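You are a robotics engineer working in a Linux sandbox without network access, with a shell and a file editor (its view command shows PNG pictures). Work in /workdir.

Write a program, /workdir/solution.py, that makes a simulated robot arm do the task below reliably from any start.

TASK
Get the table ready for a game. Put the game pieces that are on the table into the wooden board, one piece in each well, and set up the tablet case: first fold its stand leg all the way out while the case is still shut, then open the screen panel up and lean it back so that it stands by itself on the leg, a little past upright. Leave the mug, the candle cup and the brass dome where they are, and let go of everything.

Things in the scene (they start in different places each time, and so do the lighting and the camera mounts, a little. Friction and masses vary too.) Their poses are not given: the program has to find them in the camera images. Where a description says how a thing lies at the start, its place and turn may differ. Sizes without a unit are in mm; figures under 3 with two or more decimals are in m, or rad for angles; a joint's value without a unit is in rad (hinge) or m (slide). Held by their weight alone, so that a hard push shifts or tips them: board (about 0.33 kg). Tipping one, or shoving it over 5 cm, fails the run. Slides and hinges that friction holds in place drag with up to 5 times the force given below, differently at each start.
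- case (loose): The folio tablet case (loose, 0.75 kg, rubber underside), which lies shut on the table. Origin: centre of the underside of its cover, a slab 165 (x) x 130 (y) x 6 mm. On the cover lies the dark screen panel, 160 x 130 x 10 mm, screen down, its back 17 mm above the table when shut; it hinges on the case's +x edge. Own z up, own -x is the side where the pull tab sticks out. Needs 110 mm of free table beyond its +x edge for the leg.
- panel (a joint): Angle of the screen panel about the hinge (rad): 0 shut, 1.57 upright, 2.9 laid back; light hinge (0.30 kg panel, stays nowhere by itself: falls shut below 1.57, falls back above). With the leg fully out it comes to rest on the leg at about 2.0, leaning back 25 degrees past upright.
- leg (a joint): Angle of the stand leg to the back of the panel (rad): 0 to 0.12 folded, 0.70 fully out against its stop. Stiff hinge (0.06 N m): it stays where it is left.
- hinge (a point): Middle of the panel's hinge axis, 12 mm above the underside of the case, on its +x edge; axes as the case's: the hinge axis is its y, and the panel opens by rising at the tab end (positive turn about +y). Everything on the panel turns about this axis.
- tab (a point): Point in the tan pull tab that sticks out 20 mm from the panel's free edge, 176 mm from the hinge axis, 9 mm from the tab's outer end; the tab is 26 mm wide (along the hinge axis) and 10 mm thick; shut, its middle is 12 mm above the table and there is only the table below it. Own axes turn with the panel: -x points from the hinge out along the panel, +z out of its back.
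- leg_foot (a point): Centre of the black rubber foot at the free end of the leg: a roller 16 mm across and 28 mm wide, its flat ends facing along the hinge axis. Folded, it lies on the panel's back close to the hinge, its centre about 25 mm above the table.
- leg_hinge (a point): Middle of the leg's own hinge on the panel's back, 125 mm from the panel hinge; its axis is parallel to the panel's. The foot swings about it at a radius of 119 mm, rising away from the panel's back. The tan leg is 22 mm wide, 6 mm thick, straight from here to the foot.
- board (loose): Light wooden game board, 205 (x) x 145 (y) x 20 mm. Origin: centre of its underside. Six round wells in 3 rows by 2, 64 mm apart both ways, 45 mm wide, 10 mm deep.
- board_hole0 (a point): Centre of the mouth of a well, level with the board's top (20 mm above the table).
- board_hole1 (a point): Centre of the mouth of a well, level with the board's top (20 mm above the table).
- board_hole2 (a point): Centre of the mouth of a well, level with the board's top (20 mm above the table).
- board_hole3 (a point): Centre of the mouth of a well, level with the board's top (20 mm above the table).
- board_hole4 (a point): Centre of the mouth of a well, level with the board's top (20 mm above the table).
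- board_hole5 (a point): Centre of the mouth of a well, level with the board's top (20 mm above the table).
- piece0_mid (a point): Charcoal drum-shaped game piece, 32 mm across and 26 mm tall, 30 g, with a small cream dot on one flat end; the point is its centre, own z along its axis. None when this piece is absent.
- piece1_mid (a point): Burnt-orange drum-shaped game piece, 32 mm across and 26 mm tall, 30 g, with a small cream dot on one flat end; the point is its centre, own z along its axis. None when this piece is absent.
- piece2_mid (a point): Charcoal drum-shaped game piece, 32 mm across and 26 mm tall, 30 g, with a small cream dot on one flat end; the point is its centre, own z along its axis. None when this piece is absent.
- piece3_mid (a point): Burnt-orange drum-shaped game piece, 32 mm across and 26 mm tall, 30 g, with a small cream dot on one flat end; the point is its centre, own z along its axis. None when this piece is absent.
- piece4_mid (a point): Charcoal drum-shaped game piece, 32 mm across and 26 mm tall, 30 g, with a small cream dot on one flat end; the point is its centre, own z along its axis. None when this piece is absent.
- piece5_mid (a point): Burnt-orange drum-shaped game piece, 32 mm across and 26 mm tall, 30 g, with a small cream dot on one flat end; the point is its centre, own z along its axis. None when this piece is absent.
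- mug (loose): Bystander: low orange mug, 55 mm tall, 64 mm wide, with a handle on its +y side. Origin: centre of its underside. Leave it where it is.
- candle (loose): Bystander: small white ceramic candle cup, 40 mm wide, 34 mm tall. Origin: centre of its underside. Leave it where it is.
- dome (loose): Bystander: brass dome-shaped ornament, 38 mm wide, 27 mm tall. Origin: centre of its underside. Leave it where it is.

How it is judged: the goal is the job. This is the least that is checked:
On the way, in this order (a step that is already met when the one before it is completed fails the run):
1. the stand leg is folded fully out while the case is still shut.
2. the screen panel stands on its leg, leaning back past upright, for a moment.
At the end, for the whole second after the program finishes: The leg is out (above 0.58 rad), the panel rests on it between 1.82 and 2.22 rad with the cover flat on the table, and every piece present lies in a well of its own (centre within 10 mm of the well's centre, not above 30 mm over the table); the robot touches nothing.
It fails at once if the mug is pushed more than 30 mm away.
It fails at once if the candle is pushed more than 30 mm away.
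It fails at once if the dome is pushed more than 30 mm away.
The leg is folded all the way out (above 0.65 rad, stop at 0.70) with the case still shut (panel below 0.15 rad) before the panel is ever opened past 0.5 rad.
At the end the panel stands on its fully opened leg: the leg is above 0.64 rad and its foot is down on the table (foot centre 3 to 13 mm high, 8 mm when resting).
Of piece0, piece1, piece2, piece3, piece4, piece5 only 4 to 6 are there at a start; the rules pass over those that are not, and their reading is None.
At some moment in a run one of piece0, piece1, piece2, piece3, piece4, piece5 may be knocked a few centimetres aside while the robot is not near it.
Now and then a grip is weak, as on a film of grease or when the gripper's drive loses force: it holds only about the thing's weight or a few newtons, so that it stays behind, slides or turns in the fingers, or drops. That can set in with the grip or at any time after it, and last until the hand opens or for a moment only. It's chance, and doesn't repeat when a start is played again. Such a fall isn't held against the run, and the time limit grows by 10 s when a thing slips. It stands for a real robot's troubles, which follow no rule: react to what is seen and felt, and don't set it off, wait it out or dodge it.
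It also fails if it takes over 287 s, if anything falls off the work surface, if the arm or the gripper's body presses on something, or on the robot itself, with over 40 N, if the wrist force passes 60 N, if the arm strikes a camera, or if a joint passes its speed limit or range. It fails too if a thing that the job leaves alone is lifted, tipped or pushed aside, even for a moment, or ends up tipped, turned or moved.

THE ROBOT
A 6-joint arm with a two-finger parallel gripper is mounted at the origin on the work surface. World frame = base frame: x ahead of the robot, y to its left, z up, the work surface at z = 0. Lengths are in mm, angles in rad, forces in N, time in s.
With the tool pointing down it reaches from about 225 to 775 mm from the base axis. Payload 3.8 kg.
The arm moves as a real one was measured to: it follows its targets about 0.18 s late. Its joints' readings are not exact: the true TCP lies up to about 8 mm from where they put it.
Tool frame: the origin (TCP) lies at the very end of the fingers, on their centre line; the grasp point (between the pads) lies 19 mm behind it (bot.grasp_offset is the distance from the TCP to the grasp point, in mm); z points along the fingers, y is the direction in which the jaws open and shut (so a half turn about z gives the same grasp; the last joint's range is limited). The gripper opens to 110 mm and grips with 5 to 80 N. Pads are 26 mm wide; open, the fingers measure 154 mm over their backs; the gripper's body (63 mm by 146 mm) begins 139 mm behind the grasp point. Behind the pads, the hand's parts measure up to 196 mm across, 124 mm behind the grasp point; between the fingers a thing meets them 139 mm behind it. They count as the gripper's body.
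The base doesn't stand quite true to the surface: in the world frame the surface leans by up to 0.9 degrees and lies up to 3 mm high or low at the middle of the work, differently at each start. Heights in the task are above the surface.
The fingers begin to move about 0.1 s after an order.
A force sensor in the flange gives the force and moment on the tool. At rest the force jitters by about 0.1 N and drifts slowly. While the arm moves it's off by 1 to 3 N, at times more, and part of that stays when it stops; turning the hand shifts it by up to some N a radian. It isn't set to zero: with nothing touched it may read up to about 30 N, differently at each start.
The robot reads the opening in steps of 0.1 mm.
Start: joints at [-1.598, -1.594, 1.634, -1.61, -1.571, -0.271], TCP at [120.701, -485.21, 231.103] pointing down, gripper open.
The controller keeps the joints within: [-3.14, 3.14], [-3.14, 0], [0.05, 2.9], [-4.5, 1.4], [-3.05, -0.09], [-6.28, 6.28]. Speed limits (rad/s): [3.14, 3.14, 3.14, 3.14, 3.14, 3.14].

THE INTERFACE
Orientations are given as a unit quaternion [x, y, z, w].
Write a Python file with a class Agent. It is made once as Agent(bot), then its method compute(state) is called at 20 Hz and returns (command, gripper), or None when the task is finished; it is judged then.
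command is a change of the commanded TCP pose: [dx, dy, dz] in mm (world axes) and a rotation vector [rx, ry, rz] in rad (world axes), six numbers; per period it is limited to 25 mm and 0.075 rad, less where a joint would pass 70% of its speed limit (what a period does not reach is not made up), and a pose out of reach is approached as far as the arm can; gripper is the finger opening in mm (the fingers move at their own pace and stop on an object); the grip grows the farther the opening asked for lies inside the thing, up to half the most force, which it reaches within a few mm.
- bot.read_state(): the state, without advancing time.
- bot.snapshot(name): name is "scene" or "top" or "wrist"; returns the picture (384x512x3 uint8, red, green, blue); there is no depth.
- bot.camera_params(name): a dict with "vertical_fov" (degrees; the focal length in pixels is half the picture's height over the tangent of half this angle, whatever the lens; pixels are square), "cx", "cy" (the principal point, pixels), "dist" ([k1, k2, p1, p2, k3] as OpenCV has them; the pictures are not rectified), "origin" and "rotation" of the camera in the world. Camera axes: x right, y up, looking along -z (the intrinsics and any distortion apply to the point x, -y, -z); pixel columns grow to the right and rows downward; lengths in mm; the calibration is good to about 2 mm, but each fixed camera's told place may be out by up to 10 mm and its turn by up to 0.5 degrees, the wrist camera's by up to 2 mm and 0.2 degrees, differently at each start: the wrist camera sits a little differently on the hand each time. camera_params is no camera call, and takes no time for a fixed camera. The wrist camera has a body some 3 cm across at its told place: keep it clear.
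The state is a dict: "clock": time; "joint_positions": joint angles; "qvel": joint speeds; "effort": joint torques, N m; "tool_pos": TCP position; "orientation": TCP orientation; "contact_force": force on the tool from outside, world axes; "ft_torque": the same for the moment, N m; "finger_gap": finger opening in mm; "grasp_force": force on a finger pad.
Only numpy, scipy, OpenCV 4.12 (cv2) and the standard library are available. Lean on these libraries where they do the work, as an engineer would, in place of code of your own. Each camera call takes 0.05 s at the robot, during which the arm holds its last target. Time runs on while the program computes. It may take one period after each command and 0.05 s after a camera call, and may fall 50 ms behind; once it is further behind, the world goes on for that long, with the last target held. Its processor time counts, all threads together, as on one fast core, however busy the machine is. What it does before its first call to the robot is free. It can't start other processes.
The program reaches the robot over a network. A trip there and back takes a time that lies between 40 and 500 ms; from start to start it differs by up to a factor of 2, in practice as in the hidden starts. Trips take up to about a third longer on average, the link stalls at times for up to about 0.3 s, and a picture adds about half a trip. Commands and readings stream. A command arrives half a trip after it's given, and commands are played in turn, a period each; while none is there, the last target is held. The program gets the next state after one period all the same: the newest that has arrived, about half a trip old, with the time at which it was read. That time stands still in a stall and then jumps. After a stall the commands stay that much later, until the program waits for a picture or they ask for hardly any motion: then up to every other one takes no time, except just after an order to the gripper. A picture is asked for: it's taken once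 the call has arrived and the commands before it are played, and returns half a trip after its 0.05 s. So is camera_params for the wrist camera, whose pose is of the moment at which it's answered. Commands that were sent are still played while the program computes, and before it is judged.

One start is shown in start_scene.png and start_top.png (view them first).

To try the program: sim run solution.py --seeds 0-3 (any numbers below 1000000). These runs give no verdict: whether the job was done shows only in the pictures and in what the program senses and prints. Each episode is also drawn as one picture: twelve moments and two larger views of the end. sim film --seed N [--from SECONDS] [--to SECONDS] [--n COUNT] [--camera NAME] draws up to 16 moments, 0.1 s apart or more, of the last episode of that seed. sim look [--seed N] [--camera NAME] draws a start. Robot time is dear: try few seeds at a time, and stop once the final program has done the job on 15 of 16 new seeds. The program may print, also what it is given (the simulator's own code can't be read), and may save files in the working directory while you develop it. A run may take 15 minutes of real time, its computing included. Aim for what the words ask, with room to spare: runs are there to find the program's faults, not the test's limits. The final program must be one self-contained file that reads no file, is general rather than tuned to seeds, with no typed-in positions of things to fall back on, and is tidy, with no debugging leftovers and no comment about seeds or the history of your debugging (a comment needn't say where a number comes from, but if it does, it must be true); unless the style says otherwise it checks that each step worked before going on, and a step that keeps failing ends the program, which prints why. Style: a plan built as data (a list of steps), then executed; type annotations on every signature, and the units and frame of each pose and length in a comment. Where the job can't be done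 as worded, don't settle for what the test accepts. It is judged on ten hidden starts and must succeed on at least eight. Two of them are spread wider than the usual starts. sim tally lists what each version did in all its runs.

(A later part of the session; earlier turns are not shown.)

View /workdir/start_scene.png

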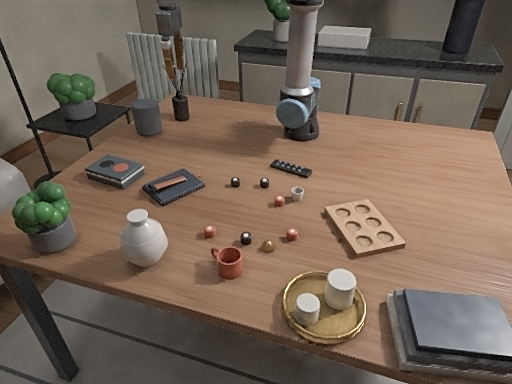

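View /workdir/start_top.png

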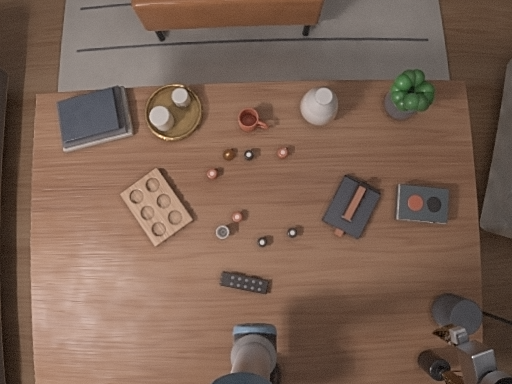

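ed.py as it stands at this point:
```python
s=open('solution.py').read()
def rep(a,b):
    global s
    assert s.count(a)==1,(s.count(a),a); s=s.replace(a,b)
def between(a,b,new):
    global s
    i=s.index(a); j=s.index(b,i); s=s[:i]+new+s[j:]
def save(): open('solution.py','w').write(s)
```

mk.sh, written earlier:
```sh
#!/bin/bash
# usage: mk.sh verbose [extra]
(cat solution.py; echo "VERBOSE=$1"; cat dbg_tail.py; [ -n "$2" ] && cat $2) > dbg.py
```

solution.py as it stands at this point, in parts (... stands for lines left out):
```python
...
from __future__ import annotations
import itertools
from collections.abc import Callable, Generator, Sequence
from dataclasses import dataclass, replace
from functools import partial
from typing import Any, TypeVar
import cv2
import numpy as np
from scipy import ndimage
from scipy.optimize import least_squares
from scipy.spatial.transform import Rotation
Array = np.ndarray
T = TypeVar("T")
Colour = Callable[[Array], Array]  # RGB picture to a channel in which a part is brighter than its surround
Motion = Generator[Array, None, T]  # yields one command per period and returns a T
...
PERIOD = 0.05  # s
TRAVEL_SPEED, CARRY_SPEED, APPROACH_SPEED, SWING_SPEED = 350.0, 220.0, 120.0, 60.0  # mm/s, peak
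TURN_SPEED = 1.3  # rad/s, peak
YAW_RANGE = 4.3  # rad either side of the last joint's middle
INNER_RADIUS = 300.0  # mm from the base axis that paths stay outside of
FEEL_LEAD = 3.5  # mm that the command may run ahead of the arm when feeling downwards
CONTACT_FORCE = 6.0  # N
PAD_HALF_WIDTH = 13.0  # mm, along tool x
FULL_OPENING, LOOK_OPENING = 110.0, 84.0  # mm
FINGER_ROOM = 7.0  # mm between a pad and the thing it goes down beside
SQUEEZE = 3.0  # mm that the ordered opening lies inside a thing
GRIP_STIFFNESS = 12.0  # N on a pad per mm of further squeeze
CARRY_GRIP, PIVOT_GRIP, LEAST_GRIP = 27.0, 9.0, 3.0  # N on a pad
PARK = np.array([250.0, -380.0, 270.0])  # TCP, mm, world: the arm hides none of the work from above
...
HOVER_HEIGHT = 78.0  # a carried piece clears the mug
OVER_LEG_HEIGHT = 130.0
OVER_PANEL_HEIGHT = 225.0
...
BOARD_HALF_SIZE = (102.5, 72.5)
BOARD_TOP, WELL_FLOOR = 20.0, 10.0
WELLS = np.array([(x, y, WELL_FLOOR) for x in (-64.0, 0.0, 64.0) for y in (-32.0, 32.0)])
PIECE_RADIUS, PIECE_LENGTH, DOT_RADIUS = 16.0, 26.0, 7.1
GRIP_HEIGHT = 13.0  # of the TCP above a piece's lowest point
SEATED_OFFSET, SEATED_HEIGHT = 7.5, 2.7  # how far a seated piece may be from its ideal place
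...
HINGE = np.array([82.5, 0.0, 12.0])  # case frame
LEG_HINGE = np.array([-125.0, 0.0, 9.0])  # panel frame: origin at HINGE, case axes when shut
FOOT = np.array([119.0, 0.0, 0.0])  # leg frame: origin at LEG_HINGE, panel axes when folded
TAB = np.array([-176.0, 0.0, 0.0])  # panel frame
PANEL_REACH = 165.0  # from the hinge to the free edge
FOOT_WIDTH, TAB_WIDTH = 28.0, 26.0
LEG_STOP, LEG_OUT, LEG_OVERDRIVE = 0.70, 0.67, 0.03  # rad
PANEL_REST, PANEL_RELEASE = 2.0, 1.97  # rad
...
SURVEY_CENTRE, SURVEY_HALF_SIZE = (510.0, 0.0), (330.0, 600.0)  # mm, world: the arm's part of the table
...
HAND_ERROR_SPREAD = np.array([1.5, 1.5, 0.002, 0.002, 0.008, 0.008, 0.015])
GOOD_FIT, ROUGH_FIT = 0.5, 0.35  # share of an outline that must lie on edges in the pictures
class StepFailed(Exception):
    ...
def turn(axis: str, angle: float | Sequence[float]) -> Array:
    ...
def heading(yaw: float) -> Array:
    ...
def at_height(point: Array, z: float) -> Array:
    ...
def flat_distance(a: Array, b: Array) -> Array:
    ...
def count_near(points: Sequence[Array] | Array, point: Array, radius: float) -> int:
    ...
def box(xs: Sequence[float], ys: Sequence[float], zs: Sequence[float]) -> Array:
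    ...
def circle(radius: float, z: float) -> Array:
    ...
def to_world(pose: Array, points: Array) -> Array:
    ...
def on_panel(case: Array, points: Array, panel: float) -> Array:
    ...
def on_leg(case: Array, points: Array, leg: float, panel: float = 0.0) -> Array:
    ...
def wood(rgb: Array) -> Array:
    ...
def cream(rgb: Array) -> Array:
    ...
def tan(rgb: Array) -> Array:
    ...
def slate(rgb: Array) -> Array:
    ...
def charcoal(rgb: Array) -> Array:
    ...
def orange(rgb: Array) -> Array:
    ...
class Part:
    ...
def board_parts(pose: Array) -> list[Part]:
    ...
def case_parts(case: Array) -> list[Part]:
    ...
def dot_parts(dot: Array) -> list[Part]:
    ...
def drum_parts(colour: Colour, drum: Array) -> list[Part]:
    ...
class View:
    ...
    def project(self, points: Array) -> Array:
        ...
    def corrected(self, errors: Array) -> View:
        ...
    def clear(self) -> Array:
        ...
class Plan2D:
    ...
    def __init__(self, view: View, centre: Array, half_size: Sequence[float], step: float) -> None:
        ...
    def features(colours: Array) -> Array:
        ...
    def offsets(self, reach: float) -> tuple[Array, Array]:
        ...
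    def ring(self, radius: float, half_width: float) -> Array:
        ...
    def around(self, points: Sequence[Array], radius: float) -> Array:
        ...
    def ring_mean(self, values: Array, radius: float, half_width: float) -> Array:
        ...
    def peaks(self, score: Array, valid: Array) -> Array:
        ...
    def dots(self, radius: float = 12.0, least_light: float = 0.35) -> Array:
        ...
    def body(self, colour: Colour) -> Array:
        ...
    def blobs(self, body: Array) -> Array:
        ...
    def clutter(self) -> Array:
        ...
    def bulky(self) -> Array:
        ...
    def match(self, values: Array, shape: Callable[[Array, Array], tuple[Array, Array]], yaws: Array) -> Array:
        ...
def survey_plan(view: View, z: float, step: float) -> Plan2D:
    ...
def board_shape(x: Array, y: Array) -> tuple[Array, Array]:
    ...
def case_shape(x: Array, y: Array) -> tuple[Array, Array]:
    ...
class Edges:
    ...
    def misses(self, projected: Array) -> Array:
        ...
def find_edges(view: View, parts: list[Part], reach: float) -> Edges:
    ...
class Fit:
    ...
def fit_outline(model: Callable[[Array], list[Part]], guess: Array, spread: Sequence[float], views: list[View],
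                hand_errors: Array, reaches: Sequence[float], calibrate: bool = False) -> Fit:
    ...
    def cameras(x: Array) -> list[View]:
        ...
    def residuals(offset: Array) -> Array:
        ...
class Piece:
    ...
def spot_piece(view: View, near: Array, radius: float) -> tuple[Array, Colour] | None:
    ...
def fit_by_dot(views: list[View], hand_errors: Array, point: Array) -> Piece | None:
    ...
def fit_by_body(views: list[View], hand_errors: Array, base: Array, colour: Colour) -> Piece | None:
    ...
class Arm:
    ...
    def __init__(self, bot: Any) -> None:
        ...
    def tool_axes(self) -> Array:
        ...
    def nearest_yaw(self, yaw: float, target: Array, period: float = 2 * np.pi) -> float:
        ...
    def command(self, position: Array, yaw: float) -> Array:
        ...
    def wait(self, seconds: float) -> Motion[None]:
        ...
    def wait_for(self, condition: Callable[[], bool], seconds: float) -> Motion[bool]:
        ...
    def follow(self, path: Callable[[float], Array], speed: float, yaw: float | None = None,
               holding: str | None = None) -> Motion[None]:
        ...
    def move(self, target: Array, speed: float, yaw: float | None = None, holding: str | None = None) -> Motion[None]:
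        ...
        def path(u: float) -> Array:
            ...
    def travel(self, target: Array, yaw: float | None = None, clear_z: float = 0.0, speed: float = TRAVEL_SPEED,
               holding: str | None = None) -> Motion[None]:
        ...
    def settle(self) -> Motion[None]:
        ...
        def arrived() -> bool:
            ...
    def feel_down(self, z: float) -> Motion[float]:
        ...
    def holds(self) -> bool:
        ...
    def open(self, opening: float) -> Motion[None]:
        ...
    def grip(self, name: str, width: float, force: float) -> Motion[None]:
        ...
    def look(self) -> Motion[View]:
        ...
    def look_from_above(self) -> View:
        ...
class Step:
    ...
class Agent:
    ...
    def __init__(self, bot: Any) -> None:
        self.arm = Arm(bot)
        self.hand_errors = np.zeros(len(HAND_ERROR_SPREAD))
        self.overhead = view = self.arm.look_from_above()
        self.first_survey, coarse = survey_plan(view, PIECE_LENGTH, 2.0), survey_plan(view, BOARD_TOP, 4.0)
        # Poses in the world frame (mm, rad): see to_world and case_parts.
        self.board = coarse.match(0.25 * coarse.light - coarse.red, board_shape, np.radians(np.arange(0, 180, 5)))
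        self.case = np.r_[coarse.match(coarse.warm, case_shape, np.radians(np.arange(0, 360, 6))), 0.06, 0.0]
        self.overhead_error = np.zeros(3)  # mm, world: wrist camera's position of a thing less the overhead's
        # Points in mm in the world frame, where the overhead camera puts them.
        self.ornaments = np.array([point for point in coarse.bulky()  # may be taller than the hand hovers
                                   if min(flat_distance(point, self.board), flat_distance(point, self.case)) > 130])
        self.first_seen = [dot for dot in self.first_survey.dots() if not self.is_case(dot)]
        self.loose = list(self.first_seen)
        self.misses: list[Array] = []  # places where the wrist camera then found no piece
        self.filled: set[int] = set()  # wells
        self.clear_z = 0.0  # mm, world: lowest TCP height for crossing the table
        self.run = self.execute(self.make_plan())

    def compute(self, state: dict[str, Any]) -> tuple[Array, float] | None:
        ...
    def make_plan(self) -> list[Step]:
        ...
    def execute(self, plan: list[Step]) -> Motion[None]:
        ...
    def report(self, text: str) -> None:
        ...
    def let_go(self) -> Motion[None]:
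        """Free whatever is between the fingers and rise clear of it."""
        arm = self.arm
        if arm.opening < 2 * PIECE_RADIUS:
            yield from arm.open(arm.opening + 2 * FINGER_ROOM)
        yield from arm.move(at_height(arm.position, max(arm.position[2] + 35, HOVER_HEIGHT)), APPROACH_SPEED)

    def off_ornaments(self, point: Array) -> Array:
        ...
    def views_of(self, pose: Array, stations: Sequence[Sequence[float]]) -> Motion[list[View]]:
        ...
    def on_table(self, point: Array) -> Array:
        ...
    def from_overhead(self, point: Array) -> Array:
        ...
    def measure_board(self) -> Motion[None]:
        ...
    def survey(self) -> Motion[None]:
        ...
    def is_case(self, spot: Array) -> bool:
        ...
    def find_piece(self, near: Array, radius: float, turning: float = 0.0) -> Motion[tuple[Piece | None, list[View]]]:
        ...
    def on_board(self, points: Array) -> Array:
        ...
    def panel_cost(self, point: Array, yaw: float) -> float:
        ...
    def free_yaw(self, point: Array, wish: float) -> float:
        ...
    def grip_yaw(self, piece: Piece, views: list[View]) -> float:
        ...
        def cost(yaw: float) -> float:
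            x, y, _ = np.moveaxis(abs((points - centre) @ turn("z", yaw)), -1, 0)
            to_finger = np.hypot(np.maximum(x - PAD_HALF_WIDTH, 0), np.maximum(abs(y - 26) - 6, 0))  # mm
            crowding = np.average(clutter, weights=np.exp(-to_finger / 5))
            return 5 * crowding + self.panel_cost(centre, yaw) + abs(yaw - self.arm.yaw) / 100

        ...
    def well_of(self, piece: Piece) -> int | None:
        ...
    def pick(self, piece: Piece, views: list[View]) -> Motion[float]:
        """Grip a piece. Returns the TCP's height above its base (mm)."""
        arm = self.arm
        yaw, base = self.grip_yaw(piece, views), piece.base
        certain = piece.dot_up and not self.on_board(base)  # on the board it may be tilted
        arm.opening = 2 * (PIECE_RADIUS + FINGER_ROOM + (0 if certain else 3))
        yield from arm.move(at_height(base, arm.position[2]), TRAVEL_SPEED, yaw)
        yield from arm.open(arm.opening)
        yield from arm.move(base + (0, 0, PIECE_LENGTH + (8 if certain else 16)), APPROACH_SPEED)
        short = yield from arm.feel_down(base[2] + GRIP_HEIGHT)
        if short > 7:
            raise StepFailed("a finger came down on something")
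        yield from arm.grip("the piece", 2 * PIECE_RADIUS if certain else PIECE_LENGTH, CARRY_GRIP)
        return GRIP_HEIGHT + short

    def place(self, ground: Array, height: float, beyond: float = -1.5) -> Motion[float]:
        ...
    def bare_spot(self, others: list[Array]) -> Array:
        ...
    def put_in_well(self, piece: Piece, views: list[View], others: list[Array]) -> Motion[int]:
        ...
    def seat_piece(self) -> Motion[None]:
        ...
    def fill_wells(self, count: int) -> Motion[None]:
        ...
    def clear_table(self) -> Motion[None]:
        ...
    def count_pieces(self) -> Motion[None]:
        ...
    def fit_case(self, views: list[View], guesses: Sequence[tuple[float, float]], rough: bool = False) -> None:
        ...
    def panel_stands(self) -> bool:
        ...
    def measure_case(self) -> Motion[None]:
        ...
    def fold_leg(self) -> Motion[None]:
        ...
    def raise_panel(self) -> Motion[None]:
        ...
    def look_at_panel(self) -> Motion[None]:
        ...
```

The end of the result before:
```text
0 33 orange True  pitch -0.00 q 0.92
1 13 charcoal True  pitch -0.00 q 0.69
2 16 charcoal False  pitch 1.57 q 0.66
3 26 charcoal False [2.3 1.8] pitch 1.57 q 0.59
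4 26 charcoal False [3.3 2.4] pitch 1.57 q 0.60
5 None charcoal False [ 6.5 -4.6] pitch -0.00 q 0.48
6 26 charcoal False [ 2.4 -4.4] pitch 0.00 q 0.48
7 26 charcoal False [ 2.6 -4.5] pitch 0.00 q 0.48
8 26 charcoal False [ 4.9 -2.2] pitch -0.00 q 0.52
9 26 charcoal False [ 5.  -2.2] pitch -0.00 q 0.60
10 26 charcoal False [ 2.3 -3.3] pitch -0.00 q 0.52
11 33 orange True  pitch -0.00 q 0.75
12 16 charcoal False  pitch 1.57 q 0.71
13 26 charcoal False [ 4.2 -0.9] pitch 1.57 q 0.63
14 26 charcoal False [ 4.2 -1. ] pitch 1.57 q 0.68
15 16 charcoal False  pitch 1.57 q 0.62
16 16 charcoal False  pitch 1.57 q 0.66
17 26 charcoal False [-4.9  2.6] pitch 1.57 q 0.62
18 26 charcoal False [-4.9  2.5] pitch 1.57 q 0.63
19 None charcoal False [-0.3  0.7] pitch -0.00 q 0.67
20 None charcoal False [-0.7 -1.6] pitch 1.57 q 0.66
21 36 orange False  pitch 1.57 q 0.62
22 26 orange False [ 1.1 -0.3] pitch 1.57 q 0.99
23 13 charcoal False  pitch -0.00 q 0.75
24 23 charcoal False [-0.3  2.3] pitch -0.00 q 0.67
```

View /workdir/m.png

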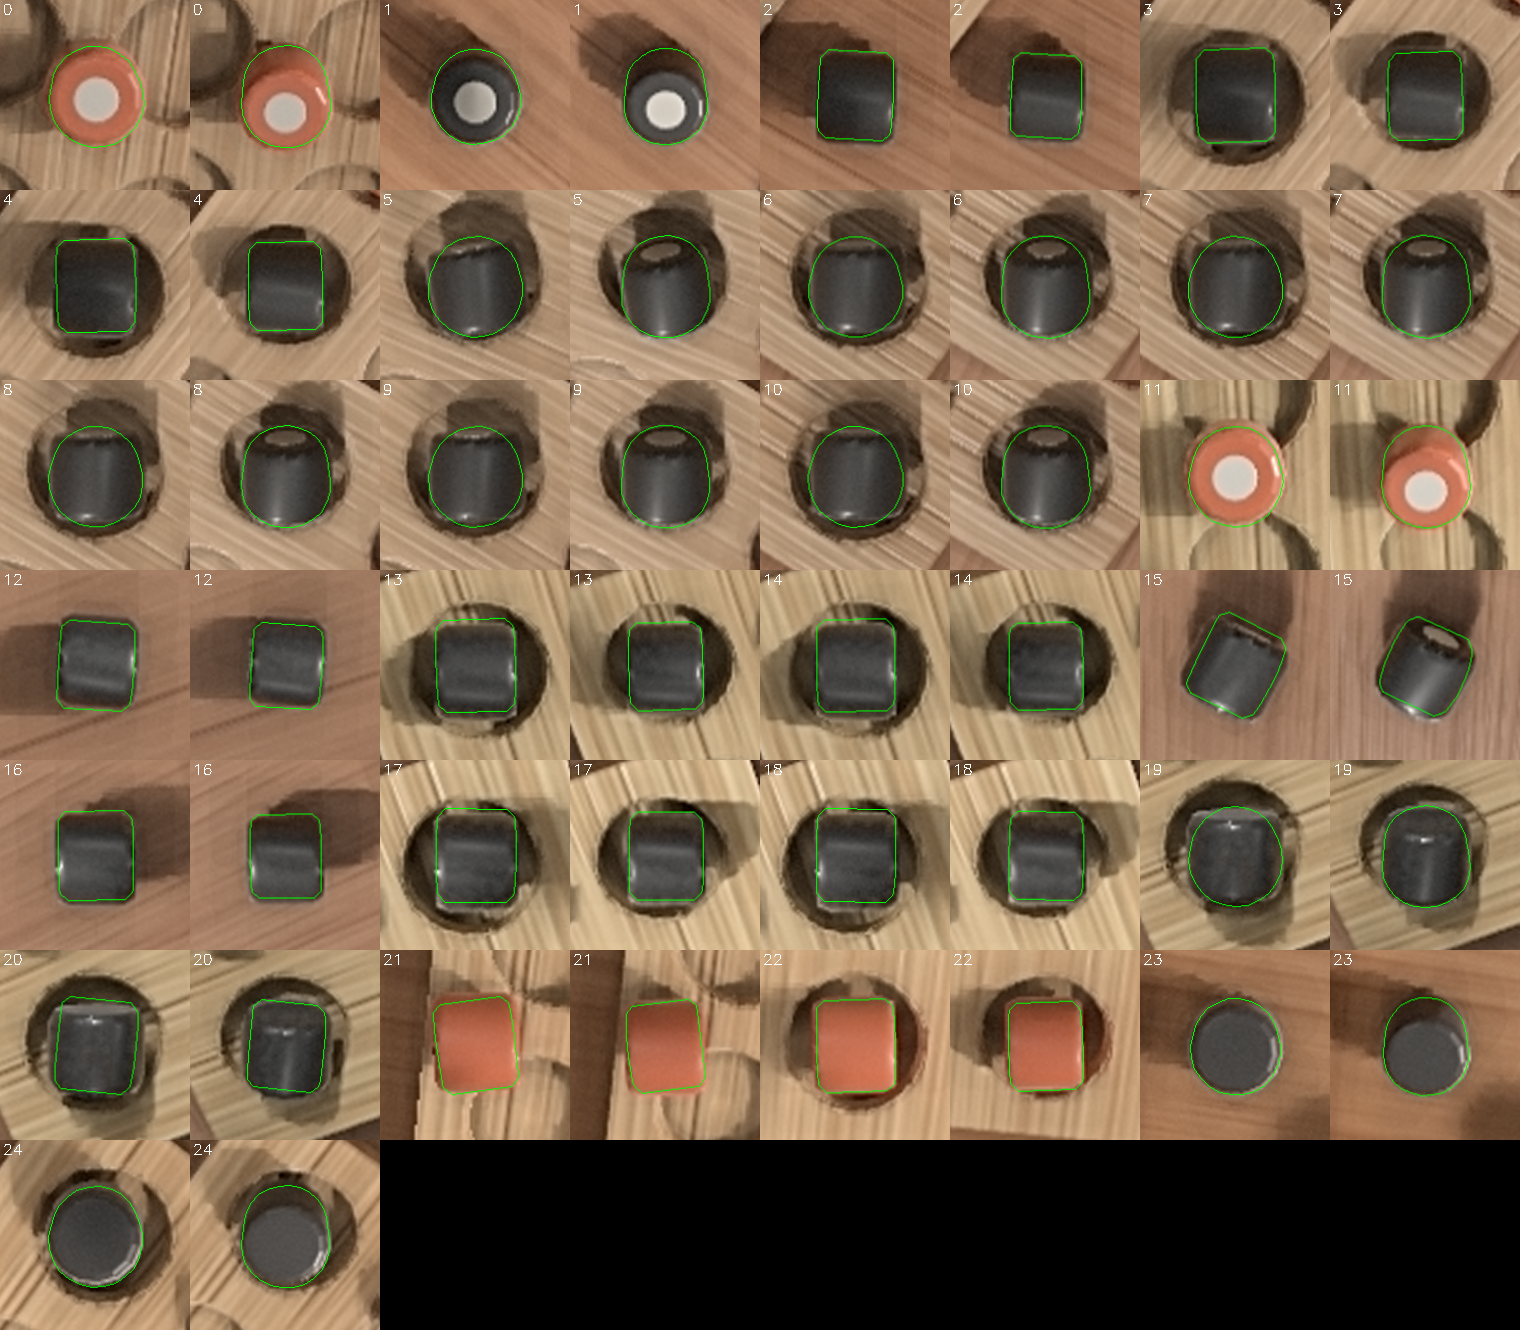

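```bash
cd /workdir; python3 - <<'E'
from ed import *
rep('''        if arm.opening < 2 * PIECE_RADIUS:
            yield from arm.open(arm.opening + 2 * FINGER_ROOM)
''','''        yield from arm.open(max(arm.opening, 2 * (PIECE_RADIUS + FINGER_ROOM)))
''')
rep('''        self.filled: set[int]''','''        self.blocked: list[tuple[Array, float]] = []  # piece (mm, world) and yaw (rad) of grips that hit something
        self.filled: set[int]''')
rep('''            return 5 * crowding + self.panel_cost(centre, yaw) + abs(yaw - self.arm.yaw) / 100
''','''            tried = sum(flat_distance(base, centre) < 15 and abs(np.sin(yaw - old)) < 0.5 for base, old in self.blocked)
            return 5 * crowding + tried + self.panel_cost(centre, yaw) + abs(yaw - self.arm.yaw) / 100
''')
rep('''        if short > 7:
''','''        if short > 7:
            self.blocked.append((base, yaw))
''')
save()
E
./mk.sh 0 drop.py; time sim run dbg.py --seeds 21,31,61
```

```text
seed 21: ran (176.87 s, 2.7 s of it while the program computed)
  peaks (forces smoothed over 0.04 s; joint_speed as a share of its limit): {'wrist_N': 16.89, 'joint_speed': 0.39}
  printed:
       fit board_parts [ 542.773 -231.792    1.227    0.006   -0.017    3.011] 1.0 [ 0.478 -3.001 -0.003  0.002  0.004 -0.004 -0.019]
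    [ 14.4 s] measure the board: done
       grip the piece 29.0 29.3 13.8
       seat 1 [0.1 0.2 0.3]
    [ 30.4 s] place piece 1: done
       grip the piece 29.0 29.3 14.5
       INJECT drop the piece [ 502. -220.   79.]
    [ 40.4 s] place piece 2: the piece slipped out of the fingers
       seat 4 [  7.1 -29.3  10.2]
       grip the piece 28.4 28.9 22.6
       short 8.5
       grip the piece 29.0 29.3 14.3
       seat 0 [-0.   0.2 -0. ]
    [ 75.6 s] place piece 2: done
       grip the piece 29.0 29.3 14.4
       INJECT drop the piece [ 621. -140.   79.]
    [ 84.8 s] place piece 3: the piece slipped out of the fingers
       grip the piece 29.0 29.3 14.0
       seat 5 [-0.  -0.2  0.9]
    [107.5 s] place piece 3: done
       grip the piece 29.0 29.3 13.8
       seat 3 [ 0.  -0.1  1.1]
    [124.2 s] place piece 4: done
    [126.9 s] check the pieces: done
       fit case_parts [590.329 133.017  -3.131  -0.001  -0.018   3.472   0.045  -0.   ] 0.95 
    [133.9 s] measure the case: done
       grip the foot 26.2 26.4 7.0
    [145.7 s] fold the leg out: done
       grip the tab 24.2 24.4 6.3
       fit case_parts [590.922 133.546  -3.131  -0.001  -0.018   3.472   0.74    2.006] 0.66 
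    [167.7 s] stand the panel up: done
    [175.1 s] check the pieces again: done
    [175.1 s] count the pieces: done
    data/run_498_-46.pkl
seed 31: ran (235.5 s, 3.85 s of it while the program computed)
  peaks (forces smoothed over 0.04 s; joint_speed as a share of its limit): {'wrist_N': 29.16, 'joint_speed': 0.53}
  printed:
       fit board_parts [476.409 153.262  -1.551  -0.004   0.012   3.012] 1.0 [ 0.639 -1.966 -0.004  0.002  0.001 -0.004 -0.015]
    [ 15.8 s] measure the board: done
       grip the piece 29.0 29.3 14.0
       seat 4 [ 0.1  0.1 -0.2]
    [ 32.2 s] place piece 1: done
       grip the piece 29.0 29.3 14.2
       INJECT drop the piece [444. 115.  76.]
    [ 43.0 s] place piece 2: the piece slipped out of the fingers
       seat 5 [22.4 -7.  10.4]
    [ 59.4 s] place piece 2: the fingers have no grip on the piece
       seat 5 [22.4 -6.8 10.5]
       grip the piece 25.5 26.3 31.6
       short 7.8
       grip the piece 29.0 29.2 8.6
       seat 0 [-0.2  0.2 -0.1]
    [ 98.1 s] place piece 2: done
       grip the piece 29.0 29.2 8.3
       INJECT drop the piece [516.  33.  76.]
    [108.0 s] place piece 3: the piece slipped out of the fingers
       grip the piece 29.0 29.2 8.3
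       seat 2 [-0.  -0.1  0.3]
    [132.3 s] place piece 3: done
       grip the piece 29.0 29.2 7.8
       seat 5 [0.1 0.4 0.4]
    [149.8 s] place piece 4: done
       grip the piece 29.0 29.2 8.4
       found 167.775 [472. 121.   8.] Piece(base=array([472.118, 122.049,  11.211]), dot_up=False, axis_yaw=None)
       seat 3 [0.1 0.7 3. ]
    [167.8 s] place piece 5: done
       grip the piece 29.0 29.2 7.8
       seat 1 [0.1 0.3 0.2]
    [184.9 s] place piece 6: done
    [188.5 s] check the pieces: done
       fit case_parts [ 511.74  -197.748   -3.672    0.004   -0.012    6.212    0.078   -0.   ] 0.88 
    [194.8 s] measure the case: done
       grip the foot 25.4 25.7 11.1
    [208.0 s] fold the leg out: done
       grip the tab 23.4 23.6 10.9
       fit case_parts [ 511.233 -198.243   -3.673    0.004   -0.012    6.216    0.701    2.006] 0.83 
    [230.2 s] stand the panel up: done
    [233.3 s] check the pieces again: done
    [233.3 s] count the pieces: done
    data/run_476_10.pkl
seed 61: ran (218.67 s, 3.62 s of it while the program computed)
  peaks (forces smoothed over 0.04 s; joint_speed as a share of its limit): {'wrist_N': 21.47, 'joint_speed': 0.54}
  printed:
       fit board_parts [559.713 159.95   -5.865   0.002  -0.003   0.275] 1.0 [-1.23  -3.482 -0.     0.002  0.002 -0.001 -0.017]
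    [ 15.8 s] measure the board: done
       grip the piece 29.0 29.3 14.4
       seat 1 [-0.2  0.4  0.9]
    [ 33.2 s] place piece 1: done
       grip the piece 29.0 29.3 14.0
       INJECT drop the piece [593. 177.  72.]
    [ 43.7 s] place piece 2: the piece slipped out of the fingers
       seat 3 [-7.2 14.5 -5.3]
       short 2.5
       grip the piece 29.1 29.5 19.2
       short 0.9
       found 70.3083 [516. 296.  -6.] Piece(base=array([519.253, 306.358,  -5.6  ]), dot_up=False, axis_yaw=np.float64(1.237341030325077))
       grip the piece 29.0 29.5 20.6
       found 85.6167 [507. 112.   4.] Piece(base=array([506.729, 113.262,   6.875]), dot_up=False, axis_yaw=np.float64(1.2120823717120688))
       seat 0 [-0.   1.2  3. ]
    [ 85.6 s] place piece 2: done
       grip the piece 29.0 29.3 14.0
       INJECT drop the piece [486. 115.  72.]
    [ 96.2 s] place piece 3: the piece slipped out of the fingers
       grip the piece 29.0 29.3 14.2
       found 119.5417 [610. 210.   4.] None
    [119.5 s] place piece 3: the piece is not seen in its well
       grip the piece 29.0 29.3 14.2
       seat 4 [-0.4 -0.1  0.2]
    [143.9 s] place piece 3: done
       grip the piece 29.0 29.3 14.6
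       seat 3 [-0.1  0.2 -0. ]
    [160.9 s] place piece 4: done
    [165.2 s] place piece 5: done
    [165.8 s] check the pieces: done
       fit case_parts [ 478.81  -151.055   -9.004   -0.004    0.       2.436    0.07    -0.   ] 0.93 
    [172.1 s] measure the case: done
       grip the foot 26.2 26.4 7.0
    [185.1 s] fold the leg out: done
       grip the tab 24.2 24.4 6.3
       fit case_parts [ 479.767 -152.334   -9.003   -0.004    0.       2.433    0.697    2.007] 0.73 
    [208.2 s] stand the panel up: done
       seat 5 [-0.9  0.3  1.1]
    [217.2 s] check the pieces again: done
    [217.2 s] count the pieces: done
    data/run_432_72.pkl
seed 21 drawn, picture: /workdir/pics/film_14_21.png
seed 31 drawn, picture: /workdir/pics/film_14_31.png
seed 61 drawn, picture: /workdir/pics/film_14_61.png
3 run

real	3m5.818s
user	0m0.039s
sys	0m0.000s
```

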